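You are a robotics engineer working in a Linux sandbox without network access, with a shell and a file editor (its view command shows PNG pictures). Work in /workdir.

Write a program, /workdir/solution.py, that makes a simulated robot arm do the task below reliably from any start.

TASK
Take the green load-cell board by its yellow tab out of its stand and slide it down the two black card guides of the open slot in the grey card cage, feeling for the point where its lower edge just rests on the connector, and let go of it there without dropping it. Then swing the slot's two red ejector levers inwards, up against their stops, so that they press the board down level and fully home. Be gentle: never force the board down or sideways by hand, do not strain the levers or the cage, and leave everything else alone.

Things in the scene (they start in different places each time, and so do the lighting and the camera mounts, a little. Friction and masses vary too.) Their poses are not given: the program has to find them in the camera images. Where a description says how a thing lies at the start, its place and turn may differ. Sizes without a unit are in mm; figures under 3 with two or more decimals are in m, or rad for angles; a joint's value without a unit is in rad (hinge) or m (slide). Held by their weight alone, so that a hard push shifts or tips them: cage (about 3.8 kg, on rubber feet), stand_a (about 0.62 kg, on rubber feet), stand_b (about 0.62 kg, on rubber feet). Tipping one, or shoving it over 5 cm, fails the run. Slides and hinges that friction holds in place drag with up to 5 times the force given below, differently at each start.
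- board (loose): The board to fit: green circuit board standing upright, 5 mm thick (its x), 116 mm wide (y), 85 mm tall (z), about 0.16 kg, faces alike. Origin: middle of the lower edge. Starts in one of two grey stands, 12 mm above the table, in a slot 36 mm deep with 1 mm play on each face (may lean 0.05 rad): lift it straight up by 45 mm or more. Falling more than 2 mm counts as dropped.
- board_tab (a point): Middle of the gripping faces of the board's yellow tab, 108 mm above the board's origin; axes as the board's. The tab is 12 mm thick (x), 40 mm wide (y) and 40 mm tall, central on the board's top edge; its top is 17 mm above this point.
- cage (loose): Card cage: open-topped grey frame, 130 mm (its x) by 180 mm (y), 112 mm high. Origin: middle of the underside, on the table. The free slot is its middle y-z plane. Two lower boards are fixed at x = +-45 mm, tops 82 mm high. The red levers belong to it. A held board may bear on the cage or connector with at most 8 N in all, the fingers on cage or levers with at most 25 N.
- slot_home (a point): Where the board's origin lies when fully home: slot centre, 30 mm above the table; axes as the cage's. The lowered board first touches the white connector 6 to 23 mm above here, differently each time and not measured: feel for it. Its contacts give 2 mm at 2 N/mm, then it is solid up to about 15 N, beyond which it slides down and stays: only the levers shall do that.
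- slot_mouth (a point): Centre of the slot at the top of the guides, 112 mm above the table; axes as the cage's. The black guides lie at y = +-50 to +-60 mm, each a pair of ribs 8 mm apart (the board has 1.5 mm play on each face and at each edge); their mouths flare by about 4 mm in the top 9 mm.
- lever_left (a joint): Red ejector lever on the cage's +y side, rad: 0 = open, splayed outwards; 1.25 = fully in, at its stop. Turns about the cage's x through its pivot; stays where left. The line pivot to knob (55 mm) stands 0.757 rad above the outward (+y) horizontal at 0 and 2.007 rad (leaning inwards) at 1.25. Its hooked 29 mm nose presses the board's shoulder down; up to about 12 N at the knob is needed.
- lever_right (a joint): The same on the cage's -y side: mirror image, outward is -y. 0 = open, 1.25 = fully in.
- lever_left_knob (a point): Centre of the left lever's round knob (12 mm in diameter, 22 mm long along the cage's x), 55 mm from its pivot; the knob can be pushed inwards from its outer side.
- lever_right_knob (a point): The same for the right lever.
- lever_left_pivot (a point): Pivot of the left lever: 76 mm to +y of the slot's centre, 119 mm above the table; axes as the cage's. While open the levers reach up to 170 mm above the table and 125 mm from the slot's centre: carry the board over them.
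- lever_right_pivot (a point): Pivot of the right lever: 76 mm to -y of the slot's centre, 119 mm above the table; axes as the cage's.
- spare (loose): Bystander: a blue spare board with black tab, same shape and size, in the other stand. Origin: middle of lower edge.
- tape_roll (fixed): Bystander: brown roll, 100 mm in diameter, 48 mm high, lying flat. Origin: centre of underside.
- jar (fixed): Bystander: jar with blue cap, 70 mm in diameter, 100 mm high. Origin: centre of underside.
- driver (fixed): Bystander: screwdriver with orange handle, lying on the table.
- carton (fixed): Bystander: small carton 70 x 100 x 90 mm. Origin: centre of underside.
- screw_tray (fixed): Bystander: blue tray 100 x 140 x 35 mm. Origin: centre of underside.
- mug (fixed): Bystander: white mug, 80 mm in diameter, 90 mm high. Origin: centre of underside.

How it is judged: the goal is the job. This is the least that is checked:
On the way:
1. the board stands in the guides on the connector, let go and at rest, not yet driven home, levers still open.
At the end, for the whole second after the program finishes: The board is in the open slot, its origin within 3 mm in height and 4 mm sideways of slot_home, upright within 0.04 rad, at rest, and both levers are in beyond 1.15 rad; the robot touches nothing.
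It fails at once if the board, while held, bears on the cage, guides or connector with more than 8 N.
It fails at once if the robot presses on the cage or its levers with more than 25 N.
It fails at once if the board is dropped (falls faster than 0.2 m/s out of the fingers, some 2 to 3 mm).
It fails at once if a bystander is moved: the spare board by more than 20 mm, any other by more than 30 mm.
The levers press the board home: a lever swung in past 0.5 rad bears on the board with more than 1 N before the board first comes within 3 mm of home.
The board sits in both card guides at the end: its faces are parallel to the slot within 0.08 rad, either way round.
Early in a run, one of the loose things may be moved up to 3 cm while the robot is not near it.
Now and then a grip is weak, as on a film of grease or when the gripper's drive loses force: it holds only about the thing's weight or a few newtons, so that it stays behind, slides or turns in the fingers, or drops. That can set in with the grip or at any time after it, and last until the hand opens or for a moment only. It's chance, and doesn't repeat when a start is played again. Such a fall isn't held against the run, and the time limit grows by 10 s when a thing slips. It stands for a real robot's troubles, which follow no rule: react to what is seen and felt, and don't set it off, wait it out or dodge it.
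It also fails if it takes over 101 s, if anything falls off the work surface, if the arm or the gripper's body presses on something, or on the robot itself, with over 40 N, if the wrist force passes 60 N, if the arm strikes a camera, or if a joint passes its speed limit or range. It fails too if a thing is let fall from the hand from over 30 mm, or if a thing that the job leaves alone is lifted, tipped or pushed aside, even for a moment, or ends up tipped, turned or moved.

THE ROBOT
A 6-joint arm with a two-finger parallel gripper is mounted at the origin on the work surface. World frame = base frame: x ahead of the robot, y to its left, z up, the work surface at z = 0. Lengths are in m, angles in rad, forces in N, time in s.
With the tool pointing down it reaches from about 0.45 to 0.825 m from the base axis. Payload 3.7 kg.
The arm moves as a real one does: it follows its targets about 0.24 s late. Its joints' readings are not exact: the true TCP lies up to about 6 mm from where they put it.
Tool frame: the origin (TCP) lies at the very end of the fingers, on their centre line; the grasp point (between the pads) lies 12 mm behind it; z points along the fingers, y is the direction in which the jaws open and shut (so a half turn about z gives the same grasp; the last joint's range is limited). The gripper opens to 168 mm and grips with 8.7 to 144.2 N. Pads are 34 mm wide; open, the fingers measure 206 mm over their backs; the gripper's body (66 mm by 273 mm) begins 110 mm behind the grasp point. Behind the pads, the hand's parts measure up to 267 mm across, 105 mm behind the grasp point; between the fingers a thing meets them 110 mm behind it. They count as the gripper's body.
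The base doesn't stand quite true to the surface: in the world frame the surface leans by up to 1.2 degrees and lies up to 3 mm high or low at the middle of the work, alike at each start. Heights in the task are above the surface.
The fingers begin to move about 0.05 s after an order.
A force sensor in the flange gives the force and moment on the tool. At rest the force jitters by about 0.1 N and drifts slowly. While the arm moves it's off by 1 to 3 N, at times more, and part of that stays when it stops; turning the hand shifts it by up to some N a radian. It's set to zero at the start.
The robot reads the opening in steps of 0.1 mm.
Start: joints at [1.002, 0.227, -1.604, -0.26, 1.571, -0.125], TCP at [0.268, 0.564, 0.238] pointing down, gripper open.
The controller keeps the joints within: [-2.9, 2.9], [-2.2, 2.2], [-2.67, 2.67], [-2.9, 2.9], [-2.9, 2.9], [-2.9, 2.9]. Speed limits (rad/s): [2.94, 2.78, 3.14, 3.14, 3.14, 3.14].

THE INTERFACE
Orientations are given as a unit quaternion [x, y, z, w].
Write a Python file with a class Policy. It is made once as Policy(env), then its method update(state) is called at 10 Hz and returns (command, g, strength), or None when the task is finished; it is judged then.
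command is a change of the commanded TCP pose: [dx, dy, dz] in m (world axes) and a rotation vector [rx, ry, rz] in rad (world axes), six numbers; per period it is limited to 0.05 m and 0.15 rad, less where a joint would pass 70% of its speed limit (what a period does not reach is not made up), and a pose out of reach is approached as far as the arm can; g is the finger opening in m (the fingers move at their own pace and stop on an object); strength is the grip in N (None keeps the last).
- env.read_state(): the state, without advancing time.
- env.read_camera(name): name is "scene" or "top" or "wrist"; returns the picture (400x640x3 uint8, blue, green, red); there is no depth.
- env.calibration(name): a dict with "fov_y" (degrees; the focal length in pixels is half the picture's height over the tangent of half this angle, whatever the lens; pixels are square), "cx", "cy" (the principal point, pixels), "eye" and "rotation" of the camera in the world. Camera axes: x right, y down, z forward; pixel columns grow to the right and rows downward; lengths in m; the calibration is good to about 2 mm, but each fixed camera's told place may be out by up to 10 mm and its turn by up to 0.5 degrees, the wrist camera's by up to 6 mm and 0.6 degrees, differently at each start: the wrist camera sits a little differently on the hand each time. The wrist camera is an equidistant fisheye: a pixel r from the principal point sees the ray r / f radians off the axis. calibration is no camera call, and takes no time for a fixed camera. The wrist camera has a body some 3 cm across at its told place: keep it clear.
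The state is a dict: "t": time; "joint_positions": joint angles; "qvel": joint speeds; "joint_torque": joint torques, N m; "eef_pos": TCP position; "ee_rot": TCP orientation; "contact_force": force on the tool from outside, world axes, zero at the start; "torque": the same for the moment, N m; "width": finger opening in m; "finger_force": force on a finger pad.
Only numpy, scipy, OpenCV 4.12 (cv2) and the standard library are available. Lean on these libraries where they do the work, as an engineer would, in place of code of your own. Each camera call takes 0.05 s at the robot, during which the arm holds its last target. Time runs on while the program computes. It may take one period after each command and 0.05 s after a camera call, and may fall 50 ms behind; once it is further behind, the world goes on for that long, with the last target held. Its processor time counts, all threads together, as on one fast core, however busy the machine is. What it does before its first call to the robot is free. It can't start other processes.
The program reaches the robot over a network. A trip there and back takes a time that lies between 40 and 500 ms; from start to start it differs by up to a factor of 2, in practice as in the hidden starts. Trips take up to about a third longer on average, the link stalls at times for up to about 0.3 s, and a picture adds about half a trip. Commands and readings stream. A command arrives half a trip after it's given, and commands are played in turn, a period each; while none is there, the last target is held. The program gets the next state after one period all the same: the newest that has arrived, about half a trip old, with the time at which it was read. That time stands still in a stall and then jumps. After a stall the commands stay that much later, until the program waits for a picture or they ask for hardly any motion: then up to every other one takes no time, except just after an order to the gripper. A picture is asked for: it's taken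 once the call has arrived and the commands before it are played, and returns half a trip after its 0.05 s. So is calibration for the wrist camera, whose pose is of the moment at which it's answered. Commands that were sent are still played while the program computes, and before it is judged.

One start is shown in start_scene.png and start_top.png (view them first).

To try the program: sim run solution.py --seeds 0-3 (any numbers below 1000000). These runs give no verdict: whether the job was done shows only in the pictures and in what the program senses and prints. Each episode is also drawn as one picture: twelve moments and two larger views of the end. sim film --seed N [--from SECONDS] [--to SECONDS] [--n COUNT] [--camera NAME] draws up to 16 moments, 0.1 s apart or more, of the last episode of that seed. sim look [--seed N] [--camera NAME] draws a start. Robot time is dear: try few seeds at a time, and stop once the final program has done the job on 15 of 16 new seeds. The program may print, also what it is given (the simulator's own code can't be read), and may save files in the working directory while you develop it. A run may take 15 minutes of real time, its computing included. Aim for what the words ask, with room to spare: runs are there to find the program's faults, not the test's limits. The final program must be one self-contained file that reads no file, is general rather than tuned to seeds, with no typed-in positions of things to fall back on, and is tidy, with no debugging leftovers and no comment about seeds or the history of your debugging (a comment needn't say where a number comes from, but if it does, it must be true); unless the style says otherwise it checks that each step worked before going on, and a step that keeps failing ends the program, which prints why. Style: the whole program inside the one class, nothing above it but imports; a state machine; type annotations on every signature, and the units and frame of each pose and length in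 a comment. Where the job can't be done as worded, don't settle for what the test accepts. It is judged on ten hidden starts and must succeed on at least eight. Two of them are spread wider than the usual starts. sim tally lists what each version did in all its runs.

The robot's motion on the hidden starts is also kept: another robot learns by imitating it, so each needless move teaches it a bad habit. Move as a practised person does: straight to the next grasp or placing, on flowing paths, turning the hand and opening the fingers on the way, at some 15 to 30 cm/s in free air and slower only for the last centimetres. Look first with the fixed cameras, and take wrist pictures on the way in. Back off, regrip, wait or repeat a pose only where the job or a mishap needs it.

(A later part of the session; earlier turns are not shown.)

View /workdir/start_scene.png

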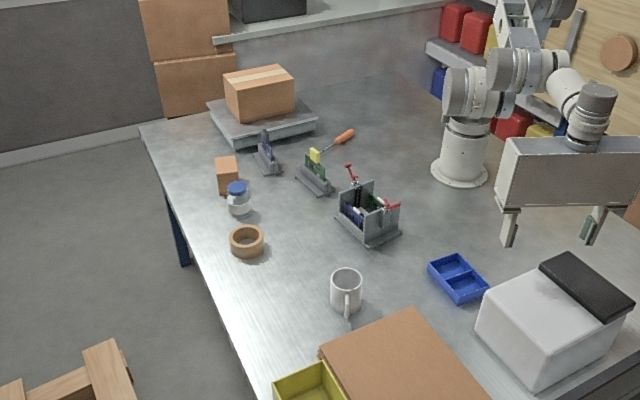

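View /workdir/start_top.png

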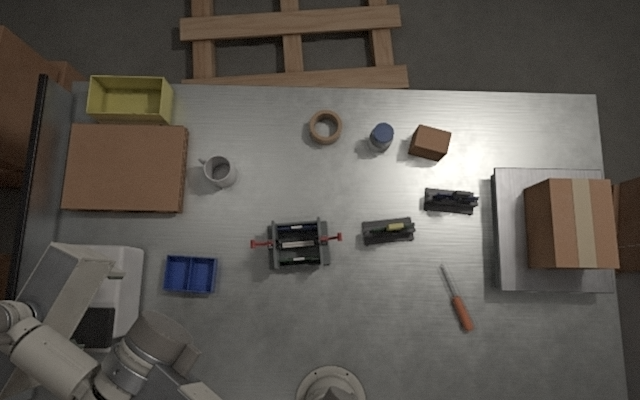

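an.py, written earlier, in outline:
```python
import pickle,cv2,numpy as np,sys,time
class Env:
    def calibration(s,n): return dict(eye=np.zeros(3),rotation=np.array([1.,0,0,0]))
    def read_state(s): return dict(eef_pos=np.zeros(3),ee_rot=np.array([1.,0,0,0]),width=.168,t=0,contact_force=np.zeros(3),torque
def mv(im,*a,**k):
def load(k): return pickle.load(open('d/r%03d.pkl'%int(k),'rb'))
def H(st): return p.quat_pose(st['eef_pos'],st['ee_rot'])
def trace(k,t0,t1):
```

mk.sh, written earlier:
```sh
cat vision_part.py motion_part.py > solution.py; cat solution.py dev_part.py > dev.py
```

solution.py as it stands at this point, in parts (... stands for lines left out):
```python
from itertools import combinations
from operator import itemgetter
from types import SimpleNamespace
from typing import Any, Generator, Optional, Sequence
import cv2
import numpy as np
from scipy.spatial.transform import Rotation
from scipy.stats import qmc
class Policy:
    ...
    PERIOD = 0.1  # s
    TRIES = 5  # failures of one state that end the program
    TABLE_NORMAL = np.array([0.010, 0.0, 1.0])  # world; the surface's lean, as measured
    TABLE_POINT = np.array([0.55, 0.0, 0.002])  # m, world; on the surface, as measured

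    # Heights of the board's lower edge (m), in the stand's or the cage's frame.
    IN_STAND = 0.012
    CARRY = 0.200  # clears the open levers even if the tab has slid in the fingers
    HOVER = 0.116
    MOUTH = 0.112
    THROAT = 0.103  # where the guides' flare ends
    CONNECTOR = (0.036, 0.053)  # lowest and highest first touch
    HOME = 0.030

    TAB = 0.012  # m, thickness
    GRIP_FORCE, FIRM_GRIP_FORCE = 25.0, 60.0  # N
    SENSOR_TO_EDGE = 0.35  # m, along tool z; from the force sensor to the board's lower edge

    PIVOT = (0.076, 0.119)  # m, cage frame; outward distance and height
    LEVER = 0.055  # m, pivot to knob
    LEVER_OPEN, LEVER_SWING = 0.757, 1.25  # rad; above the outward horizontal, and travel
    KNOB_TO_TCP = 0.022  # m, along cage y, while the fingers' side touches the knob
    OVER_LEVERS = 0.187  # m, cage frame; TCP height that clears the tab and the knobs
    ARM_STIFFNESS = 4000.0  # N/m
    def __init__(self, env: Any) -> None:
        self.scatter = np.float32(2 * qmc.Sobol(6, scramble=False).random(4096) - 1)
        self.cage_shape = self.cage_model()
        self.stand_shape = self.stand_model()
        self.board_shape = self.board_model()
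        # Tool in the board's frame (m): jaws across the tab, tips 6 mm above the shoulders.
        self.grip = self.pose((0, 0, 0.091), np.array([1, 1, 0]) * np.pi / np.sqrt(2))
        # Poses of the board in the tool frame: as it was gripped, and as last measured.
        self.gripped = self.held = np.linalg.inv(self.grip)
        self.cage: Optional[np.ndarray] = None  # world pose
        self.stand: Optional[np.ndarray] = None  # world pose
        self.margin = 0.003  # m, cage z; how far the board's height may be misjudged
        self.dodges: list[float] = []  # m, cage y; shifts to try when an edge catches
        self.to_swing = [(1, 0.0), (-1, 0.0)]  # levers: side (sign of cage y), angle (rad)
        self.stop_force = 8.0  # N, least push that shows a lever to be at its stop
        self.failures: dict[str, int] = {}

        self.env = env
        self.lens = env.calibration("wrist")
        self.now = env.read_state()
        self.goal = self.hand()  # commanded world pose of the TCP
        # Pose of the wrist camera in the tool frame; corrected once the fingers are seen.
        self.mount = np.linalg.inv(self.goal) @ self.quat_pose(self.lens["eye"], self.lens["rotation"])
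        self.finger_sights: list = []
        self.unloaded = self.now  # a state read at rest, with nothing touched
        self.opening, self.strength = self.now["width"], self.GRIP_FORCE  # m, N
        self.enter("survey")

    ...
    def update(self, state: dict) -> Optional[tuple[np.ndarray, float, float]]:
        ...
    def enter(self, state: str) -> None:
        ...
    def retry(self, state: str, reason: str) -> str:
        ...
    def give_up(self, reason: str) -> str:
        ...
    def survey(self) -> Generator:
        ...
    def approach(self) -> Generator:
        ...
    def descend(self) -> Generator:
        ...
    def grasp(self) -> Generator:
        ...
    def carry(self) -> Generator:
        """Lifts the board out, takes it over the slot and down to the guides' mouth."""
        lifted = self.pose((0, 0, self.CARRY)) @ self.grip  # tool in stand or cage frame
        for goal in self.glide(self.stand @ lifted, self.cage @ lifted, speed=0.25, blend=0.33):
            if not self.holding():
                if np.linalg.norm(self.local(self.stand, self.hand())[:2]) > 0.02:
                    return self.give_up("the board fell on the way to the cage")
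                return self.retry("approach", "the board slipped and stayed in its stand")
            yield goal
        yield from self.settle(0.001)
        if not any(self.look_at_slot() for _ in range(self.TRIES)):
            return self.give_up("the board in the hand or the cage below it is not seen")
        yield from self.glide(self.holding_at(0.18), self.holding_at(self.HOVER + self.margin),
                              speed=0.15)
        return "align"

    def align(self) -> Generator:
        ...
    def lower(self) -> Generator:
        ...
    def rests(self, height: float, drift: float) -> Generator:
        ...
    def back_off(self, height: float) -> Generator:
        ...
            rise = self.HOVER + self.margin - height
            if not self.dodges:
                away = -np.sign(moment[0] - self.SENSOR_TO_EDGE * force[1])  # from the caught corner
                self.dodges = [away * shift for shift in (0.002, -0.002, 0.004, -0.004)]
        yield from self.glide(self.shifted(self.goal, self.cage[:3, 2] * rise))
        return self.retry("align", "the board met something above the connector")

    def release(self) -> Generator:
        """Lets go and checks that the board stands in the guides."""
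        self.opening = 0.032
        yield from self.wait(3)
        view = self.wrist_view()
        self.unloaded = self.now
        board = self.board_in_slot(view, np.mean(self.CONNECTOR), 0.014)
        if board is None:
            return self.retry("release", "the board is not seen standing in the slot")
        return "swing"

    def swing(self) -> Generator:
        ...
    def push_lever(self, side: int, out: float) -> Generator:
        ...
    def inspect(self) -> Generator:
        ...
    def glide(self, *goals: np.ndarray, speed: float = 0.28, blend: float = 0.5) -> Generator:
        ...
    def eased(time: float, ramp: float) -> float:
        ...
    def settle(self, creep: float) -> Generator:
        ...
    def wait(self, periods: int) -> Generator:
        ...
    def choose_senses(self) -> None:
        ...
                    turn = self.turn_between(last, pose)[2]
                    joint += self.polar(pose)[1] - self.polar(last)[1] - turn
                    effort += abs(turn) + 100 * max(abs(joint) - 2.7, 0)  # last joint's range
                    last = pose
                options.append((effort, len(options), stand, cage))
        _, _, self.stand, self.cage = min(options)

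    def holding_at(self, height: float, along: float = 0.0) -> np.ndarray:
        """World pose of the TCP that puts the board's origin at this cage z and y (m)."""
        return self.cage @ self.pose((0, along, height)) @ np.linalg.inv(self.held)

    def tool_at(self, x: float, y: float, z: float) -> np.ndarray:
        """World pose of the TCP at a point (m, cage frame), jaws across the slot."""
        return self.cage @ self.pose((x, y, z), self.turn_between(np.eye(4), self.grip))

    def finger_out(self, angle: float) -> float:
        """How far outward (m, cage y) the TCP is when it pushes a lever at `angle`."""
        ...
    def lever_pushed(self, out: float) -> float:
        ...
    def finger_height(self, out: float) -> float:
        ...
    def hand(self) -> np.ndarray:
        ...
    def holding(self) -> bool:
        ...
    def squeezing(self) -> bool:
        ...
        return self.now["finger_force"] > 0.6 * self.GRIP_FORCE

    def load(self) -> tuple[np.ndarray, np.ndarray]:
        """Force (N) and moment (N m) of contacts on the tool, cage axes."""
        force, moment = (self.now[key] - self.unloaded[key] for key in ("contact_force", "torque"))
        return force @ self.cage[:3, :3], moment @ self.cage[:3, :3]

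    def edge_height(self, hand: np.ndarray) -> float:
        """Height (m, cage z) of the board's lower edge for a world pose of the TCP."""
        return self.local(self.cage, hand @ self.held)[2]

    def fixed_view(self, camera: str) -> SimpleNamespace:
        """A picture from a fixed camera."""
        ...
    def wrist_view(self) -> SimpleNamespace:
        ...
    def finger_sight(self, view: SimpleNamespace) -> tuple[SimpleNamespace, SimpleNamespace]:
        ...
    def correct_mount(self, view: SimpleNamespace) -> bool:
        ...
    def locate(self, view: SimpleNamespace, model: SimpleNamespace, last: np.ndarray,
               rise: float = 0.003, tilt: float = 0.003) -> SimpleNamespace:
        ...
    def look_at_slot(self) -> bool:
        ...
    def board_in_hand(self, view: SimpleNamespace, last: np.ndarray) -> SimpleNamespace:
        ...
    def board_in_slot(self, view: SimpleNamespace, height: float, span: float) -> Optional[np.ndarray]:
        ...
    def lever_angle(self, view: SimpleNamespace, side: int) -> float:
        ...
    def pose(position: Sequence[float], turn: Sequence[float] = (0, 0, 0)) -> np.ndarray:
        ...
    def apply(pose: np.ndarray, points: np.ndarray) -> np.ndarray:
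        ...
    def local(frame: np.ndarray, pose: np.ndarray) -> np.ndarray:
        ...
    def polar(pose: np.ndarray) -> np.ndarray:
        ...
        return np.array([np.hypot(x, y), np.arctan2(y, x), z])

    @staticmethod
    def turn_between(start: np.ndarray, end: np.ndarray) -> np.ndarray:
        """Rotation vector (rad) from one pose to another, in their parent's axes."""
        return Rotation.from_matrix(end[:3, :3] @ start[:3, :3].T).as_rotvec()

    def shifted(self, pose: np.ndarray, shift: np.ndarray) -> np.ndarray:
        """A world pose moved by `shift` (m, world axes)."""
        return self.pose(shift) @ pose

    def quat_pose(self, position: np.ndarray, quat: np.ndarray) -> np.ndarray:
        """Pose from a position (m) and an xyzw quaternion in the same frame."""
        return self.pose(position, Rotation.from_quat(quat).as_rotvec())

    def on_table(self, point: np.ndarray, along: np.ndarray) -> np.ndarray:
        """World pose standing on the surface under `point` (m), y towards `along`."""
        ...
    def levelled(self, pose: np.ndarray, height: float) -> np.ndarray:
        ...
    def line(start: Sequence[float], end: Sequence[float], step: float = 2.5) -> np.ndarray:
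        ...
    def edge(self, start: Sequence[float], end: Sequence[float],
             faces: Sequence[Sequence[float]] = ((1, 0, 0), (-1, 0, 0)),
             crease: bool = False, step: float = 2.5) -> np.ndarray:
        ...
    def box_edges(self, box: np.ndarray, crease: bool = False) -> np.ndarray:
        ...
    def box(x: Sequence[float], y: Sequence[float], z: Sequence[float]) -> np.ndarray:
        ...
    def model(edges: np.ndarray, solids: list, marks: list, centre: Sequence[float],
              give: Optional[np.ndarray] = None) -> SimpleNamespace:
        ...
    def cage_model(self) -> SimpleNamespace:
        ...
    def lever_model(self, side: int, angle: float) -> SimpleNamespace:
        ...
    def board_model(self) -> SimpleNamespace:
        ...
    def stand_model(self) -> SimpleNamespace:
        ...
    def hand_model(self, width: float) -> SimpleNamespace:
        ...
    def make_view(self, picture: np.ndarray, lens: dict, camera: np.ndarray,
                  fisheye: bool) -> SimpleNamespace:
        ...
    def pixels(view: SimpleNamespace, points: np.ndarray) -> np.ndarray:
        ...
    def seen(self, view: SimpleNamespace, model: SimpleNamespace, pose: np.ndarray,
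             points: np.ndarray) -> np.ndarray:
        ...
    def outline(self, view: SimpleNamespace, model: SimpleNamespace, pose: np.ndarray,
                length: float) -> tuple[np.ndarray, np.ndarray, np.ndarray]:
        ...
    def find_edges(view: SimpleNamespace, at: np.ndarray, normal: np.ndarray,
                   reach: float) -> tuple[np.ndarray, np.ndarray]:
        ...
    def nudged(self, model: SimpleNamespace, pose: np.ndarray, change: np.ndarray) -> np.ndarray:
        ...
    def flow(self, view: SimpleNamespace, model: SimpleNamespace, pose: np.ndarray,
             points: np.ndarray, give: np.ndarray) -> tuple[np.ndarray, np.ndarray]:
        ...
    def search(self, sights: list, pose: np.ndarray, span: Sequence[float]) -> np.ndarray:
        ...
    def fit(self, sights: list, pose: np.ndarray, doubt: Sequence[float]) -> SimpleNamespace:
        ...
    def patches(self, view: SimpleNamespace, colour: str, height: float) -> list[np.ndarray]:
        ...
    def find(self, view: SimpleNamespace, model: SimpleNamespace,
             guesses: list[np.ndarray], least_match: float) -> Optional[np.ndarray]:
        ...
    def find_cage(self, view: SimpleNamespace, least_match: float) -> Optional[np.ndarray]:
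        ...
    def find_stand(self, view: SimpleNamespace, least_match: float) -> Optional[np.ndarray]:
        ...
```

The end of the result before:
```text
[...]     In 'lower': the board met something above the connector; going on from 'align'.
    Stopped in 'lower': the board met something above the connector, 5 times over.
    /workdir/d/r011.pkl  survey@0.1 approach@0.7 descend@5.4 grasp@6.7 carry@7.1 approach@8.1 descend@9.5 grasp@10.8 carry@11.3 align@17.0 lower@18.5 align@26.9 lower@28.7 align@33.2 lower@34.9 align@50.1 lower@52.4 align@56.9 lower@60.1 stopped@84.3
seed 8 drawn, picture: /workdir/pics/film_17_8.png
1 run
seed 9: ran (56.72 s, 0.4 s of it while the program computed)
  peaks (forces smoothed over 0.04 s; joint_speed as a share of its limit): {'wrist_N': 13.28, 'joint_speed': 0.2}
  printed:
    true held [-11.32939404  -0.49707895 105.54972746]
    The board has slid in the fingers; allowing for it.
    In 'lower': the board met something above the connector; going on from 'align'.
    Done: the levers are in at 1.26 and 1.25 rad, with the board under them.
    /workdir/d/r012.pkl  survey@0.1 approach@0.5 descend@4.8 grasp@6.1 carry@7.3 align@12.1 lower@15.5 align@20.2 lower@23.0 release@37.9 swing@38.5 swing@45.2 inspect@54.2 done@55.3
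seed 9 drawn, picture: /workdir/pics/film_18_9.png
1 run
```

```bash
cd /workdir && export OMP_NUM_THREADS=1 OPENBLAS_NUM_THREADS=1; f(){ python3 an.py $1 $2 $3 | awk "NR%$4==0" | sed 's/w [0-9].*//' | cut -c1-150; echo; }; f 11 19.5 28 2;  f 11 35 50 8; f 12 18 21 1; python3 sm.py 12
```

```text
19.67 lower tcp [  2.46   2.8  207.88] lead [-0.17 -1.86 -0.25] bz 116.9 F [-0.16 -1.99 -0.79] T [-84.4    8.96   1.95] 
19.86 lower tcp [  2.64   2.49 208.26] lead [-0.35 -1.67 -1.11] bz 117.3 F [-0.49 -0.46 -0.85] T [-23.26  17.44   2.94] 
20.06 lower tcp [  2.74   2.15 208.43] lead [-0.51 -1.29 -1.78] bz 117.5 F [-1.22  1.53 -0.77] T [32.79 29.69  4.77] 
20.26 lower tcp [  2.53   1.89 208.08] lead [-0.38 -0.82 -1.79] bz 117.1 F [-1.14  1.75 -0.61] T [54.77 33.85  4.65] 
20.47 lower tcp [  2.54   1.73 207.7 ] lead [-0.47 -0.43 -1.69] bz 116.7 F [-1.24  1.93 -0.8 ] T [61.21 32.58  5.39] 
20.67 lower tcp [  2.55   1.44 207.41] lead [-0.57  0.11 -1.65] bz 116.4 F [-1.26  1.9  -0.36] T [61.52 33.26  5.44] 
20.86 lower tcp [  2.48   1.3  206.76] lead [-0.59  0.5  -1.25] bz 115.8 F [-0.99  2.01 -0.34] T [61.66 34.29  5.02] 
21.06 lower tcp [  2.44   1.36 206.39] lead [-0.6   0.57 -0.4 ] bz 115.4 F [-1.27  2.13 -0.07] T [60.11 33.48  4.98] 
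21.27 lower tcp [  2.24   1.96 206.09] lead [-0.41 -0.03 -0.1 ] bz 115.1 F [-1.04  1.2  -0.39] T [59.23 34.1   4.9 ] 
21.46 lower tcp [  2.19   2.09 206.07] lead [-0.36 -0.16 -0.08] bz 115.1 F [-0.91  1.11 -0.28] T [47.47 30.04  4.9 ] 
21.66 lower tcp [  2.06   2.1  205.98] lead [-0.3  -0.01 -0.46] bz 115.0 F [-1.15  1.3  -0.42] T [44.17 30.48  4.74] 
21.86 lower tcp [  1.92   2.13 205.87] lead [-0.23  0.09 -0.86] bz 114.9 F [-0.94  0.84 -0.18] T [39.84 29.27  4.8 ] 
22.06 lower tcp [  1.89   2.24 205.87] lead [-0.25  0.04 -1.35] bz 114.9 F [-0.78  0.4   0.13] T [23.01 25.26  3.5 ] 
22.26 lower tcp [  2.33   2.37 206.21] lead [-0.79 -0.09 -2.19] bz 115.2 F [-1.24  0.06 -0.24] T [ 7.04 33.65  5.6 ] 
22.47 lower tcp [  2.23   2.42 205.75] lead [-0.72 -0.14 -2.23] bz 114.8 F [-0.52 -0.27  0.04] T [-2.7  22.27  3.16] 
22.67 lower tcp [  2.01   2.43 205.  ] lead [-0.52 -0.15 -1.98] bz 114.0 F [-0.44 -0.4   0.4 ] T [-12.43  23.99   5.14] 
22.86 lower tcp [  1.88   2.42 204.2 ] lead [-0.44 -0.14 -1.68] bz 113.2 F [-0.46 -0.95  0.42] T [-16.5   25.96   4.63] 
23.06 lower tcp [  1.83   2.43 203.66] lead [-0.39 -0.16 -0.13] bz 112.7 F [-1.05 -0.61  0.59] T [-21.19  26.54   5.17] 
23.26 lower tcp [  1.78   2.44 203.35] lead [-0.34 -0.16  0.18] bz 112.4 F [-0.48 -0.86  0.48] T [-22.45  24.04   4.91] 
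23.46 lower tcp [  1.57   2.44 203.18] lead [-0.13 -0.16 -0.4 ] bz 112.2 F [-0.32 -1.03  0.85] T [-23.37  18.96   3.57] 
23.66 lower tcp [  1.35   2.42 203.08] lead [ 0.09 -0.14 -0.3 ] bz 112.1 F [-0.69 -0.98 -0.41] T [-22.26  27.87   4.89] 
23.87 lower tcp [  1.38   2.44 203.13] lead [ 0.05 -0.16 -0.35] bz 112.2 F [-1.07 -1.08 -0.19] T [-29.62  31.96   6.07] 
24.06 lower tcp [  1.76   2.49 203.4 ] lead [-0.45 -0.33 -1.1 ] bz 112.4 F [-0.86 -1.69 -0.71] T [-38.78  38.04   6.86] 
24.26 lower tcp [  1.99   2.54 203.59] lead [-0.78 -0.52 -1.75] bz 112.6 F [-0.88 -1.38 -0.7 ] T [-42.8   33.28   6.22] 
24.47 lower tcp [  2.01   2.55 203.34] lead [-0.84 -0.6  -0.4 ] bz 112.4 F [ 0.11 -1.67  0.81] T [-45.84  13.57   3.13] 
24.65 lower tcp [  1.67   2.53 202.75] lead [-0.5  -0.58  0.19] bz 111.8 F [-0.23 -2.14  0.67] T [-49.4   19.63   4.4 ] 
24.87 lower tcp [  1.42   2.5  202.7 ] lead [-0.24 -0.55  0.24] bz 111.7 F [ 0.07 -1.88 -0.09] T [-53.05   4.86   1.83] 
25.07 lower tcp [  1.01   2.51 202.8 ] lead [ 0.14 -0.77 -0.3 ] bz 111.8 F [-0.13 -1.67 -0.86] T [-55.21  26.88   7.21] 
25.26 lower tcp [  1.18   2.47 203.04] lead [-0.16 -0.93 -0.86] bz 112.1 F [-0.44 -1.4  -0.42] T [-49.4   39.85   7.99] 
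25.47 lower tcp [  1.23   2.34 203.03] lead [-0.32 -0.87 -1.33] bz 112.0 F [-0.64 -0.6  -0.59] T [-23.71  37.22   6.66] 
25.65 lower tcp [  1.74   2.26 203.4 ] lead [-0.95 -0.79 -2.2 ] bz 112.4 F [-0.55 -0.38 -0.21] T [ 0.43 37.26  6.43] 
25.87 lower tcp [  1.47   2.14 202.72] lead [-0.75 -0.65 -2.02] bz 111.7 F [-0.65  0.24  0.03] T [23.04 31.15  4.49] 
26.06 lower tcp [  1.36   2.12 202.28] lead [-0.64 -0.63 -0.29] bz 111.3 F [-0.88  0.18  2.39] T [27.88 39.14  6.8 ] 
26.27 lower tcp [  1.36   2.05 202.12] lead [-0.64 -0.56 -0.13] bz 111.1 F [-0.72  0.15  3.39] T [31.51 38.8   6.51] 
26.46 lower tcp [  1.     2.07 201.97] lead [-0.28 -0.59  0.41] bz 111.0 F [0.48 0.25 4.84] T [46.57 -5.02 -0.4 ] 
26.66 lower tcp [  0.81   2.02 202.11] lead [-0.09 -0.53  5.14] bz 111.1 F [0.12 1.11 2.84] T [59.32 12.36  1.79] 
26.87 lower tcp [  0.58   1.92 202.49] lead [ 0.14 -0.43  7.09] bz 111.5 F [-0.46  2.15  0.12] T [63.99 30.51  4.03] 
27.06 align tcp [  0.75   1.82 205.98] lead [-0.03 -0.34  3.6 ] bz 115.0 F [-1.23  1.42 -0.75] T [60.47 32.65  4.44] 
27.26 align tcp [  1.12   1.85 209.53] lead [-0.4  -0.37  0.05] bz 118.5 F [-0.94  1.96 -0.49] T [61.12 32.26  5.6 ] 
27.89 align tcp [  0.86   2.09 209.99] lead [ 0.33 -0.73 -1.69] bz 119.4 F [-0.18  0.17  0.08] T [0.51 0.93 0.06] 

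35.75 lower tcp [  3.28   4.92 206.58] lead [-0.84 -0.36 -0.4 ] bz 115.7 F [ 3.39 -0.55  0.84] T [ -10.43 -127.19  -21.96] 
36.54 lower tcp [  3.17   4.93 206.49] lead [-0.73 -0.36 -0.37] bz 115.7 F [ 3.61 -0.56  0.82] T [ -14.67 -135.09  -23.46] 
37.35 lower tcp [  3.16   4.92 206.49] lead [-0.72 -0.35 -0.4 ] bz 115.6 F [ 3.62 -0.54  1.01] T [ -14.85 -136.71  -23.86] 
38.14 lower tcp [  3.18   4.91 206.51] lead [-0.74 -0.34 -0.43] bz 115.7 F [ 3.7  -0.54  0.8 ] T [ -14.62 -135.08  -23.41] 
38.94 lower tcp [  3.17   4.91 206.49] lead [-0.73 -0.35 -0.42] bz 115.6 F [ 3.85 -0.62  0.84] T [ -15.45 -135.18  -23.54] 
39.74 lower tcp [  3.51   4.92 206.58] lead [ 0.77 -0.39 -0.51] bz 115.7 F [ 2.03 -1.06 -0.28] T [-29.77 -87.94 -14.64] 
40.54 lower tcp [  4.75   5.28 206.36] lead [ 0.41 -0.35 -0.93] bz 115.5 F [1.45 1.62 0.43] T [ 64.35 -62.28 -11.57] 
41.34 lower tcp [  5.72   5.57 205.72] lead [-0.12  1.15 -0.28] bz 114.9 F [-1.2   3.13 -0.29] T [115.36  24.8    3.45] 
42.15 lower tcp [  5.91   7.96 205.97] lead [-0.33  1.09 -0.53] bz 115.1 F [-0.92  3.35 -0.08] T [119.34  13.23   1.19] 
42.93 lower tcp [  6.04  10.01 206.05] lead [-0.5   1.23 -0.61] bz 115.2 F [-1.05  2.41  0.21] T [88.59 26.69  4.35] 
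43.74 lower tcp [  5.96  10.87 206.08] lead [-0.47  0.29 -0.91] bz 115.2 F [-0.67 -1.59  0.52] T [-57.15   9.22   1.54] 
44.54 lower tcp [  6.12  10.9  205.83] lead [-0.62 -0.19 -0.19] bz 115.0 F [-1.34 -1.77  0.66] T [-68.25  41.73   6.87] 
45.33 lower tcp [  5.88  10.87 205.67] lead [-0.39 -0.16 -0.44] bz 114.8 F [ 0.37 -1.42  1.24] T [-47.45 -15.74  -3.3 ] 
46.13 lower tcp [  5.87  10.87 205.65] lead [-0.38 -0.16 -0.4 ] bz 114.8 F [ 0.13 -1.27  1.45] T [-47.16 -15.46  -2.55] 
46.94 lower tcp [  5.87  10.87 205.65] lead [-0.38 -0.16 -0.38] bz 114.8 F [ 0.07 -1.06  1.28] T [-46.78 -16.58  -3.39] 
47.74 lower tcp [  5.87  10.89 205.66] lead [-0.38 -0.27 -0.38] bz 114.8 F [ 0.17 -1.06  1.28] T [-46.76 -15.85  -3.02] 
48.55 lower tcp [  6.01  10.74 205.37] lead [-0.53 -0.72 -2.1 ] bz 114.5 F [-0.62 -0.47  1.42] T [-29.95  17.23   1.85] 
49.35 lower tcp [  5.89  10.4  203.21] lead [-0.41 -0.4   0.13] bz 112.4 F [-0.96  0.12  3.62] T [ 0.04 29.12 -0.91] 

18.07 lower tcp [  0.09  -2.33 219.6 ] lead [-0.43 -2.81 -2.26] bz 112.5 F [-0.19 -0.03  1.07] T [ 2.9   1.14 -0.3 ] 
18.18 lower tcp [  0.1   -2.33 219.33] lead [-0.44 -2.81 -2.24] bz 112.2 F [-0.87  0.25  1.01] T [ 2.98  1.54 -2.28] 
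18.27 lower tcp [  0.08  -2.34 219.06] lead [-0.42 -2.8  -2.22] bz 112.0 F [-0.4  -0.1   1.08] T [-0.41  2.28 -0.71] 
18.38 lower tcp [  0.1   -2.32 218.84] lead [-0.44 -2.82 -2.24] bz 111.7 F [-0.54  0.11  1.13] T [ 0.92  1.02 -0.99] 
18.47 lower tcp [  0.09  -2.34 218.6 ] lead [-0.43 -2.8  -2.25] bz 111.5 F [-0.58  0.28  1.38] T [ 2.54  1.71 -0.72] 
18.57 lower tcp [  0.11  -2.35 218.38] lead [-0.45 -2.79 -2.29] bz 111.3 F [-0.35  0.21  0.86] T [ 2.39  0.45 -1.21] 
18.68 lower tcp [  0.09  -2.34 218.08] lead [-0.43 -2.8  -2.23] bz 111.0 F [-0.36  0.1   0.8 ] T [-0.51  1.69 -0.92] 
18.77 lower tcp [  0.1   -2.33 217.84] lead [-0.44 -2.81 -2.25] bz 110.7 F [-0.42  0.24  1.01] T [ 1.99  1.27 -1.06] 
18.88 lower tcp [  0.09  -2.34 217.58] lead [-0.43 -2.8  -2.23] bz 110.5 F [-0.24  0.54  0.83] T [ 0.22  1.37 -0.51] 
18.98 lower tcp [  0.12  -2.32 217.39] lead [-0.46 -2.82 -2.3 ] bz 110.3 F [-0.54  0.44  1.16] T [ 2.38  1.2  -0.84] 
19.07 lower tcp [  0.12  -2.3  217.14] lead [-0.46 -2.84 -2.3 ] bz 110.0 F [-0.36  0.14  1.64] T [ 4.75  7.08 -1.3 ] 
19.17 lower tcp [  0.18  -2.28 217.  ] lead [-0.52 -2.86 -0.41] bz 109.9 F [-1.25  0.2   2.8 ] T [ 5.75 27.66 -2.57] 
19.27 lower tcp [  0.26  -2.25 216.94] lead [-0.6  -2.89 -0.35] bz 109.8 F [-0.89  0.65  3.46] T [10.02 31.61 -2.97] 
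19.38 lower tcp [  0.38  -2.28 216.87] lead [-0.72 -2.86 -0.28] bz 109.8 F [-1.17  0.53  4.37] T [ 7.06 42.62 -4.25] 
19.48 lower tcp [  0.4   -2.27 216.86] lead [-0.74 -2.87 -0.27] bz 109.7 F [-1.12  0.69  4.48] T [ 6.79 39.03 -4.06] 
19.57 lower tcp [  0.34  -2.26 216.79] lead [-0.68 -2.88 -0.2 ] bz 109.7 F [-0.99  0.61  5.31] T [12.96 23.28 -2.88] 
19.68 lower tcp [  0.24  -2.26 216.83] lead [-0.58 -2.88  0.33] bz 109.7 F [-0.02  0.51  4.39] T [-2.42 -3.3  -0.38] 
19.77 lower tcp [  0.18  -2.24 216.85] lead [-0.52 -2.9   3.15] bz 109.7 F [0.28 0.17 3.75] T [ -8.17 -15.46   0.34] 
19.88 lower tcp [  0.18  -2.24 216.89] lead [-0.52 -2.9   7.4 ] bz 109.8 F [0.48 0.09 3.39] T [ -8.09 -22.15   1.09] 
19.98 lower tcp [  0.13  -2.26 216.89] lead [-0.47 -2.88 10.24] bz 109.8 F [0.65 0.23 2.98] T [-13.55 -31.66   2.92] 
20.07 lower tcp [ -0.06  -2.26 217.01] lead [-0.28 -2.88 10.69] bz 109.9 F [ 1.24 -0.68  0.52] T [-28.03 -51.81   3.33] 
20.18 align tcp [ -0.69  -2.28 217.69] lead [ 0.35 -2.85 10.01] bz 110.6 F [ 0.53 -1.01 -2.95] T [-37.89  -6.09   0.08] 
20.27 align tcp [ -0.94  -2.38 220.05] lead [ 0.6  -2.75  7.65] bz 112.9 F [-0.29 -0.97 -3.68] T [-31.44   7.43  -1.31] 
20.38 align tcp [ -0.72  -2.35 223.1 ] lead [ 0.38 -2.79  4.6 ] bz 116.0 F [-0.75 -0.3  -3.41] T [-24.45   3.38  -2.27] 
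20.48 align tcp [ -0.56  -2.36 225.1 ] lead [ 0.22 -2.77  2.6 ] bz 118.0 F [-0.2  -1.49 -2.81] T [-21.     0.72  -1.15] 
20.57 align tcp [ -0.58  -2.37 225.83] lead [ 0.24 -2.77  1.87] bz 118.7 F [-0.67 -1.26 -2.63] T [-22.24  -4.73  -0.9 ] 
20.68 align tcp [ -0.6   -2.36 226.12] lead [ 0.25 -2.78  1.58] bz 119.0 F [-0.05 -1.18 -2.61] T [-23.76  -6.27  -0.17] 
20.77 align tcp [ -0.63  -2.35 226.16] lead [ 0.29 -2.79  1.54] bz 119.1 F [-0.31 -1.44 -2.64] T [-23.47  -4.11  -0.81] 
20.86 align tcp [ -0.65  -2.38 226.19] lead [ 0.31 -2.76  1.5 ] bz 119.1 F [-0.27 -1.08 -2.66] T [-25.33  -8.56  -0.39] 
20.86 align tcp [ -0.65  -2.38 226.19] lead [ 0.31 -2.76  1.5 ] bz 119.1 F [-0.27 -1.08 -2.66] T [-25.33  -8.56  -0.39] 

== run 12
 lower: endz 37.8 maxFz 5.3 preFz -0.43..5.31 side x -1.22..1.48 y -0.80..0.37 held [-10.67   0.01 106.59] [ -0.22 -79.13  -0.13] cage n [ 10.     0.   999.95] [653.1  182.61   1.21]
 lever +1 stop 74.8 z 164.7 peak 13.1 [-1.18 11.77  5.72] 132:4/-2 122:6/-1 112:5/-0 104:6/-0 96:5/-0 88:11/0 80:11/2
 lever -1 stop 74.9 z 163.6 peak 14.1 [ -0.72 -14.08   0.55] 132:6/-5 122:7/-4 112:8/-3 104:8/-1 96:8/-0 88:9/-0 80:10/-4
 fits c0:0.93 s0:0.71 h2:0.78 s2:0.23 s2:0.78 c3:0.41 c3:0.91 b3:0.57 b3:0.84 c4:0.82 b4:0.90 c5:0.78 b5:0.78 b6:0.70 c7:0.82 h7:0.69 h7:0.88 b7:0.69
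 cage moved [  0.05   0.59 112.46] hand [ 0.23  2.31 -1.06]
```

```bash
cd /workdir && export OMP_NUM_THREADS=1 OPENBLAS_NUM_THREADS=1; cat >> an.py <<'E'
E
cat > tr.py <<'E'
from an import *
k,t0,t1,n=int(sys.argv[1]),*map(float,sys.argv[2:4]),int(sys.argv[4])
P,L,F=load(k);L=[l for l in L if t0<=l['st']['t']<=t1];C=L[-1]['cage'];q0=L[0]['st']['joint_positions']
for l in L[::n]:
    s=l['st'];print('%.2f'%s['t'],l['state'][:3],p.local(C,H(s))*1e3,p.local(C,l['goal'])*1e3,'F',s['contact_force']@C[:3,:3],'T',s['torque']@C[:3,:2],'qv',s['qvel']*1e3,'tau',s['joint_torque'][:3])
E
python3 tr.py 12 11.5 17 2; echo; python3 tr.py 11 16.4 21 2
```

```text
11.53 car [ -6.92   5.79 290.25] [ -0.17   3.35 268.89] F [-0.06  0.71 -1.57] T [-0.05  0.  ] qv [-106.91   68.93   53.01   -1.27  192.12  -88.8 ] tau [ -7.54 -42.16  38.23]
11.73 car [ -1.27   2.94 284.89] [ -0.17   3.35 242.15] F [ 0.31  0.6  -1.84] T [-0.28 -0.08] qv [ -66.18   53.38  -75.71 -147.6   119.41  -52.82] tau [  3.49 -52.81  24.41]
11.94 car [  0.29   3.43 267.29] [ -0.17   3.35 228.83] F [ 0.55  0.76 -1.19] T [-0.26 -0.01] qv [  -2.68   43.56 -293.95 -323.22   25.46  -10.68] tau [ -2.52 -44.82  29.85]
12.12 ali [ -0.04   3.95 246.58] [ -0.17   3.35 228.12] F [-0.13  2.54 -3.78] T [-0.3  -0.02] qv [  -0.44   54.18 -251.01 -292.21    5.18   -1.17] tau [ -3.12 -50.9   34.74]
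12.34 ali [ -0.12   3.83 231.65] [ -0.17   3.35 228.12] F [ 0.02  1.4  -2.36] T [-0.3 -0. ] qv [ -2.18  13.67 -64.06 -93.59   0.07  -2.15] tau [ -3.09 -53.69  34.26]
12.53 ali [  0.34   3.71 229.84] [ -0.17   3.35 228.12] F [-0.28  0.66 -1.59] T [-0.28 -0.  ] qv [ -0.65   2.46 -13.3  -19.15   0.55   1.42] tau [ -3.13 -48.77  31.65]
12.97 ali [  0.18   3.7  228.76] [ -0.17   3.29 228.09] F [-0.33  0.7  -1.56] T [-0.28  0.  ] qv [ 0.39  0.94 -1.22 -0.27 -1.22  1.08] tau [ -3.11 -49.11  31.33]
13.17 ali [  0.14   3.69 228.68] [ -0.19   2.07 227.51] F [-0.22  0.39 -1.45] T [-0.28 -0.01] qv [-1.15  0.62 -0.6  -0.74  1.71  0.64] tau [ -3.19 -48.97  31.26]
13.38 ali [  0.12   3.49 228.52] [ -0.24  -0.89 226.11] F [-0.38  0.39 -1.61] T [-0.28 -0.01] qv [-2.96 -0.91 -6.48 -6.    0.73 -5.18] tau [ -3.77 -49.08  31.04]
13.57 ali [  0.12   2.17 227.87] [ -0.31  -3.85 224.7 ] F [-0.32  1.31 -2.16] T [-0.26 -0.01] qv [-15.2    0.25 -17.99 -14.92  -0.11 -19.98] tau [ -4.02 -49.6   30.97]
13.78 ali [  0.03  -0.58 226.48] [ -0.34  -5.08 224.12] F [-0.11  1.27 -1.92] T [-0.27 -0.02] qv [-23.     0.96 -21.69 -20.71   1.73 -27.2 ] tau [ -3.15 -50.65  31.25]
13.97 ali [  0.04  -1.87 225.34] [ -0.34  -5.14 224.1 ] F [ 0.23  6.27 -0.93] T [1.53 0.02] qv [-10.55   0.12 -14.6  -15.26  12.7  -17.96] tau [ -5.99 -51.92  31.01]
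14.18 ali [ -0.01  -2.23 224.8 ] [ -0.34  -5.14 224.1 ] F [-0.1   8.25 -0.62] T [2.25 0.04] qv [-1.79 -2.27 -4.89 -3.01  3.27 -6.  ] tau [ -7.71 -52.28  30.83]
14.38 ali [  0.01  -2.3  224.68] [ -0.34  -5.14 224.1 ] F [ 0.15  8.53 -1.09] T [2.33 0.04] qv [ 0.17  0.96 -0.88 -1.9   1.88 -1.14] tau [ -8.28 -52.24  30.62]
14.57 ali [ -0.01  -2.33 224.62] [ -0.34  -5.14 224.1 ] F [ 0.3   8.58 -1.19] T [ 2.36 -0.02] qv [-0.89 -1.21  1.4  -2.6   0.81 -0.68] tau [ -8.33 -52.3   30.71]
14.78 ali [  0.01  -2.33 224.64] [ -0.34  -5.14 224.1 ] F [ 0.36  8.68 -0.83] T [2.37 0.01] qv [-1.25 -0.24 -0.41 -1.31  0.41  0.21] tau [ -8.28 -52.29  30.7 ]
14.97 ali [ -0.03  -2.36 224.57] [ -0.34  -5.14 224.1 ] F [ 0.14  8.32 -0.87] T [ 2.37 -0.  ] qv [-1.57 -0.01  0.45 -0.82  1.86  0.89] tau [ -8.25 -52.28  30.72]
15.18 ali [  0.    -2.32 224.63] [ -0.34  -5.14 224.1 ] F [ 0.33  8.42 -0.87] T [ 2.37 -0.01] qv [ 0.66  1.4   0.41  1.6   2.41 -1.42] tau [ -8.34 -52.25  30.7 ]
15.38 ali [  0.    -2.31 224.63] [ -0.34  -5.14 224.1 ] F [ 0.08  8.5  -0.6 ] T [2.37 0.01] qv [-1.06  0.44 -0.62  0.13 -1.66  1.23] tau [ -8.26 -52.3   30.67]
15.57 low [  0.01  -2.34 224.64] [ -0.34  -5.14 223.6 ] F [ 0.32  8.45 -0.93] T [2.37 0.  ] qv [ 0.65  1.42 -0.52  1.02 -1.08 -2.34] tau [ -8.26 -52.21  30.67]
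15.78 low [  0.03  -2.33 224.61] [ -0.34  -5.14 223.1 ] F [-0.02  8.83 -0.6 ] T [2.38 0.05] qv [-0.17  1.8  -4.53 -5.93  0.36  0.96] tau [ -8.28 -51.46  30.55]
15.97 low [  0.04  -2.34 224.38] [ -0.34  -5.14 222.6 ] F [ 0.39  8.76 -0.87] T [2.38 0.03] qv [ 0.23 -0.8  -5.01 -5.56 -0.69  1.14] tau [ -8.23 -49.65  30.67]
16.18 low [  0.06  -2.34 224.11] [ -0.34  -5.14 222.1 ] F [-0.01  8.4  -0.74] T [2.34 0.06] qv [ 0.31  2.18 -6.35 -8.03 -0.12  0.24] tau [ -8.27 -47.66  30.59]
16.38 low [  0.09  -2.34 223.68] [ -0.34  -5.14 221.6 ] F [-0.15  8.86 -0.47] T [2.41 0.04] qv [-0.44  1.14 -4.02 -5.73  0.15 -0.13] tau [ -8.23 -48.02  30.52]
16.57 low [  0.08  -2.31 223.17] [ -0.34  -5.14 221.1 ] F [-0.36  8.64 -0.49] T [2.41 0.01] qv [ 0.58  1.23 -4.96 -8.6  -0.43  0.57] tau [ -8.28 -48.01  30.56]
16.77 low [  0.09  -2.32 222.69] [ -0.34  -5.14 220.6 ] F [-0.35  8.51 -0.3 ] T [2.41 0.01] qv [ 0.62  1.23 -5.48 -5.64  0.1   0.6 ] tau [ -8.21 -47.98  30.56]
16.98 low [  0.09  -2.34 222.2 ] [ -0.34  -5.14 220.1 ] F [-0.19  8.2  -0.53] T [2.37 0.03] qv [-0.41  1.82 -5.57 -7.87 -0.78  0.41] tau [ -8.28 -48.    30.56]

16.46 car [ -6.68   1.14 280.55] [  2.83   2.72 236.92] F [ 1.88  0.71 -1.98] T [-0.02 -0.01] qv [   8.91  212.9    19.53 -172.62    2.59   29.62] tau [  2.8  -31.63  36.68]
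16.66 car [  1.65   2.69 265.22] [  2.83   2.72 214.41] F [ 2.27 -0.35 -1.88] T [-0.02 -0.09] qv [   3.36   97.18 -168.35 -268.96   -1.14   10.15] tau [  2.83 -45.64  26.06]
16.87 car [  3.47   3.03 242.93] [  2.83   2.72 209.41] F [ 2.36 -1.08 -2.27] T [-0.03 -0.03] qv [   0.08   99.25 -281.31 -373.07    0.42    3.29] tau [  2.8  -33.35  30.6 ]
17.07 ali [  3.29   2.94 220.77] [  2.83   2.72 209.41] F [ 3.57 -2.05 -0.1 ] T [-0.69 -0.4 ] qv [   0.49   73.26 -169.28 -234.32   -2.5    -0.9 ] tau [  3.39 -43.97  33.81]
17.27 ali [  3.23   2.86 212.15] [  2.83   2.72 209.41] F [ 3.   -2.45 -1.25] T [-0.65 -0.31] qv [  0.57  10.85 -38.53 -61.6   -1.05  -1.02] tau [  3.84 -40.7   31.8 ]
17.48 ali [  3.43   2.81 210.91] [  2.83   2.72 209.41] F [ 2.36 -1.96 -1.84] T [-0.35 -0.12] qv [ 5.55  3.58 -9.32 -8.44 -0.98 -0.32] tau [  4.27 -36.97  30.44]
18.06 ali [  3.21   2.9  210.01] [  2.67   2.74 208.35] F [ 3.21 -2.59 -1.47] T [-0.71 -0.38] qv [ 0.95 -0.6   0.69  0.96  1.13  0.5 ] tau [  3.83 -36.83  29.83]
18.27 ali [  3.16   2.97 209.9 ] [  2.32   2.79 206.15] F [ 3.28 -2.89 -1.31] T [-0.77 -0.39] qv [-0.39  1.61 -4.1  -4.39 -0.29  1.29] tau [  3.81 -36.36  29.49]
18.46 low [  3.09   2.97 208.99] [  2.3    2.77 205.73] F [ 3.44 -3.56 -1.23] T [-0.88 -0.48] qv [  0.51   7.43 -16.2  -22.26  -1.5    0.61] tau [  3.62 -35.83  29.25]
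18.65 low [  2.72   2.93 207.17] [  2.3    2.77 207.64] F [ 3.95 -4.74 -1.03] T [-1.32 -0.49] qv [  0.89   6.39 -12.48 -12.36   0.18  -6.41] tau [  3.3  -37.58  29.84]
18.86 low [  2.61   2.89 206.59] [  2.3    2.77 207.64] F [ 3.53 -4.64 -1.5 ] T [-1.42 -0.48] qv [-0.96 -1.73  2.12 -0.2  -1.42 -2.02] tau [  2.91 -42.65  34.38]
19.06 low [  2.06   2.82 206.43] [  2.3    2.51 207.64] F [ 3.4  -5.4  -2.83] T [-1.72 -0.44] qv [ 0.4  -2.64  6.15 10.75  2.46 -3.36] tau [  2.59 -48.82  37.53]
19.25 low [  2.22   2.88 207.27] [  2.29   1.96 207.64] F [ 2.78 -5.34 -3.03] T [-1.79 -0.25] qv [ 1.04 -4.83  4.27 -0.1   0.31  0.12] tau [  2.24 -47.08  37.51]
19.46 low [  2.34   2.92 207.61] [  2.29   1.39 207.64] F [ 3.07 -5.47 -2.94] T [-1.8  -0.38] qv [-0.06 -2.14 -0.86  0.08 -0.24 -2.55] tau [ -0.33 -47.88  37.  ]
19.67 low [  2.46   2.8  207.88] [  2.29   0.94 207.63] F [ 2.78 -4.42 -2.49] T [-1.48 -0.26] qv [-5.4  -4.94  0.25 -0.28  7.78 -3.67] tau [ -0.84 -47.97  36.32]
19.86 low [  2.64   2.49 208.26] [  2.29   0.81 207.15] F [ 2.46 -2.88 -2.55] T [-0.87 -0.18] qv [-4.71 -2.73  0.32 -0.6   3.79 -4.54] tau [ -1.58 -47.32  34.95]
20.06 low [  2.74   2.15 208.43] [  2.23   0.86 206.65] F [ 1.73 -0.9  -2.47] T [-0.31 -0.06] qv [-3.23  1.14 -0.46 -0.84 -0.09 -2.79] tau [ -2.61 -46.95  32.03]
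20.26 low [  2.53   1.89 208.08] [  2.15   1.06 206.29] F [ 1.8  -0.67 -2.31] T [-0.09 -0.02] qv [-0.77  0.03 -9.59 -7.34  0.65 -2.15] tau [ -2.98 -44.52  30.45]
20.47 low [  2.54   1.73 207.7 ] [  2.07   1.3  206.01] F [ 1.7  -0.49 -2.5 ] T [-0.03 -0.03] qv [ 1.37 -0.05 -6.14 -7.7  -7.45 -0.95] tau [ -2.88 -40.06  30.49]
20.67 low [  2.55   1.44 207.41] [  1.98   1.55 205.76] F [ 1.68 -0.53 -2.06] T [-0.02 -0.02] qv [-0.61  2.5  -4.33 -7.26 -1.87 -0.93] tau [ -1.4  -36.25  30.38]
20.86 low [  2.48   1.3  206.76] [  1.88   1.81 205.51] F [ 1.95 -0.41 -2.04] T [-0.02 -0.01] qv [ 0.09  3.72 -3.56 -1.91 -2.28  0.85] tau [  1.25 -37.57  30.44]
```

```bash
cd /workdir && export OMP_NUM_THREADS=1 OPENBLAS_NUM_THREADS=1; python3 - <<'E'
s=open('solution.py').read()
def rep(a,b,n=1):
    global s
    assert s.count(a)==n,(a,s.count(a));s=s.replace(a,b)
def between(a,b,new):
    global s
    i=s.index(a);j=s.index(b,i);s=s[:i]+new+s[j:]
rep('''    THROAT = 0.103  # where the guides' flare ends
''','''''')
rep("    HOVER = 0.116\n","    OVER_NOSES = 0.175\n")
rep("SENSOR_TO_EDGE = 0.35","SENSOR_TO_EDGE = 0.36")
rep('''        self.dodges: list''','''        self.off_line = np.zeros(2)  # m, cage x and y; shift that lines the board up
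        self.dodges: list''')
between('''        yield from self.glide(self.holding_at(0.18)''','    def release(self)','''        over = self.holding_at(self.OVER_NOSES)
        hover = self.holding_at(self.MOUTH + self.margin + 0.004)
        path = [over, hover]
        if np.linalg.norm(self.turn_between(self.goal, over)[:2]) > 0.03:  # tilting shifts the sensor
            yield from self.glide(path.pop(0), speed=0.15)
            yield from self.settle(0.001)
        self.unloaded = self.now
        yield from self.glide(*path, speed=0.15)
        return "align"

    def align(self) -> Generator:
        """Measures the board against the slot from close by, and squares it up."""
        yield from self.settle(0.0004)
        if not self.holding():
            return "release"
        if not self.look_at_slot():
            return self.retry("align", "the board in the hand or the slot is not seen")
        self.off_line = np.zeros(2)
        if self.edge_height(self.hand()) > self.MOUTH - self.margin:
            dodge = self.dodges.pop(0) if self.dodges else 0.0  # m, cage y
            self.off_line = (0, dodge) - self.local(self.cage, self.hand() @ self.held)[:2]
            x, y, _ = self.local(self.cage, self.goal @ self.held)  # m, cage frame
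            yield from self.glide(self.holding_at(self.MOUTH + self.margin, x, y), speed=0.02)
        return "lower"

    def lower(self) -> Generator:
        """Lines the board up and slides it down until it is felt to rest on the connector.

        It creeps where an edge may catch on the mouth and where the connector
        may be, and gives way to any push from the levers' noses or the guides.
        """
        low, high = self.CONNECTOR[0] - self.margin, self.CONNECTOR[1] + self.margin  # m, cage z
        entered = self.MOUTH - self.margin - 0.002  # m, cage z
        recent = [self.bearing()] * 8  # followed as the sensor drifts
        squeezing, read_at, deadline = self.squeezing(), -1.0, self.now["t"] + 25
        while self.holding() and self.edge_height(self.hand()) > low:
            if squeezing and not self.squeezing():
                return self.retry("align", "the grip went weak")
            if self.now["t"] > deadline:
                return self.give_up("the board is jammed sideways in the guides")
            if self.now["t"] == read_at:  # the link has stalled: do not go on blind
                yield self.goal
                continue
            read_at = self.now["t"]
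            height, aim = self.edge_height(self.hand()), self.edge_height(self.goal)  # m, cage z
            drift = np.median(recent[-16:-4], axis=0)
            recent.append(self.bearing())
            if recent[-1][0] - drift[0] > (2.5 if high < height < entered else 1.3):
                if not (yield from self.rests(height, drift[0])):
                    recent = [self.bearing()] * 8
                    continue
                if height < high:
                    break
                return (yield from self.back_off(height > entered, self.bearing()[1] - drift[1]))
            moment = self.load()[1]
            side = np.array([-moment[1], moment[0]]) / self.SENSOR_TO_EDGE  # N, cage x and y
            pushed = side - np.clip(side, -0.7, 0.7)
            self.off_line[pushed * self.off_line < 0] = 0
            shift = np.clip(self.off_line, -0.0003, 0.0003)  # m per period, cage x and y
            self.off_line -= shift
            if aim > entered:
                step = 0.0 if np.linalg.norm(self.off_line) > 0.001 else 0.00025  # m per period
            else:
                step = np.clip(min(0.5 * (entered - aim), 0.3 * (aim - high)), 0.0003, 0.004)
            step *= np.clip(2.5 - np.linalg.norm(side), 0, 1)
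            yield self.shifted(self.goal, np.r_[shift + 0.0001 * pushed, -step])
        return "release"

    def rests(self, height: float, drift: float) -> Generator:
        """Stops the board's edge at `height` (m, cage z); whether something then bears it.

        `drift` (N, cage z) is what the force sensor reads without contact.
        """
        for depth in (0.0005, 0.001, 0.0015):  # m, cage z; deeper only while the feel is unclear
            yield self.shifted(self.goal, (0, 0, height - depth - self.edge_height(self.goal)))
            felt = []
            for _ in range(4):
                yield self.goal
                felt.append(self.bearing()[0] - drift)
            lift = np.mean(felt[-2:])  # N, cage z
            if not 0.8 < lift < 1.8:
                return lift >= 1.8
        return False

    def back_off(self, at_mouth: bool, tipping: float) -> Generator:
        """Eases the board off an obstacle that put the moment `tipping` (N m, cage x) on it."""
        if at_mouth and not self.dodges:  # first away from the caught corner
            self.dodges = [-np.sign(tipping) * shift for shift in (0.0018, -0.0018, 0.003, -0.003)]
        yield from self.glide(self.shifted(self.goal, (0, 0, 0.005 if at_mouth else 0.002)))
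        return self.retry("align", "the board met something above the connector")

''')
between('    def holding_at(','    def tool_at','''    def holding_at(self, z: float, x: float = 0.0, y: float = 0.0) -> np.ndarray:
        """World pose of the TCP that holds the board square at a point (m, cage frame)."""
        return self.cage @ self.pose((x, y, z)) @ np.linalg.inv(self.held)

''')
between('    def shifted(','    def quat_pose','''    def shifted(self, pose: np.ndarray, shift: Sequence[float]) -> np.ndarray:
        """A world pose moved by `shift` (m, cage axes)."""
        return self.pose(self.cage[:3, :3] @ shift) @ pose

''')
rep('''    def edge_height(''','''    def bearing(self) -> np.ndarray:
        """Lift (N, cage z) on the held board, and its moment (N m, cage x) about the lower edge."""
        force, moment = self.load()
        return np.array([force[2], moment[0] - self.SENSOR_TO_EDGE * force[1]])

    def edge_height(''')
open('solution.py','w').write(s)
E
sh mk.sh
cat dev.py - > fa.py <<'E'

B2=Policy
class Policy(B2):
    def look_at_slot(s):
        r=super().look_at_slot()
        if s.state!='inspect': s.cage=s.cage@s.pose((.002,.003,0))
        return r
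    def release(s):
        s.cage=s.cage@s.pose((-.002,-.003,0))
        return (yield from super().release())
    def back_off(s,a,t):
        print('tipping',t);return (yield from super().back_off(a,t))
E
sed 's/(.002,.003,0)/(0,-.0028,0)/; s/(-.002,-.003,0)/(0,.0028,0)/' fa.py > fb.py
sim run fa.py --seeds 8; sim run fb.py --seeds 10
```

```text
seed 8: ran (56.33 s, 0.91 s of it while the program computed)
  peaks (forces smoothed over 0.04 s; joint_speed as a share of its limit): {'wrist_N': 21.69, 'joint_speed': 0.25}
  printed:
    tipping 0.26705608615906234
    In 'lower': the board met something above the connector; going on from 'align'.
    tipping -0.04004540340338644
    In 'lower': the board met something above the connector; going on from 'align'.
    tipping -0.019016016489549835
    In 'lower': the board met something above the connector; going on from 'align'.
    Done: the levers are in at 1.25 and 1.26 rad, with the board under them.
    /workdir/d/r013.pkl  survey@0.1 approach@0.7 descend@5.4 grasp@6.7 carry@7.1 align@12.7 lower@14.0 align@17.0 lower@18.2 align@23.3 lower@24.0 align@26.1 lower@26.9 release@37.5 swing@38.1 swing@45.7 inspect@53.7 done@54.9
seed 8 drawn, picture: /workdir/pics/film_19_8.png
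1 run
seed 10: ran (52.53 s, 0.39 s of it while the program computed)
  peaks (forces smoothed over 0.04 s; joint_speed as a share of its limit): {'wrist_N': 11.93, 'joint_speed': 0.22}
  printed:
    tipping 0.036229827883179744
    In 'lower': the board met something above the connector; going on from 'align'.
    tipping -0.1072165752082194
    In 'lower': the board met something above the connector; going on from 'align'.
    Done: the levers are in at 1.22 and 1.24 rad, with the board under them.
    /workdir/d/r014.pkl  survey@0.0 approach@0.5 descend@5.5 grasp@6.9 carry@7.3 align@12.4 lower@13.6 align@16.7 lower@17.9 align@21.2 lower@22.3 release@36.0 swing@36.6 swing@43.4 inspect@49.9 done@51.1
seed 10 drawn, picture: /workdir/pics/film_20_10.png
1 run
```

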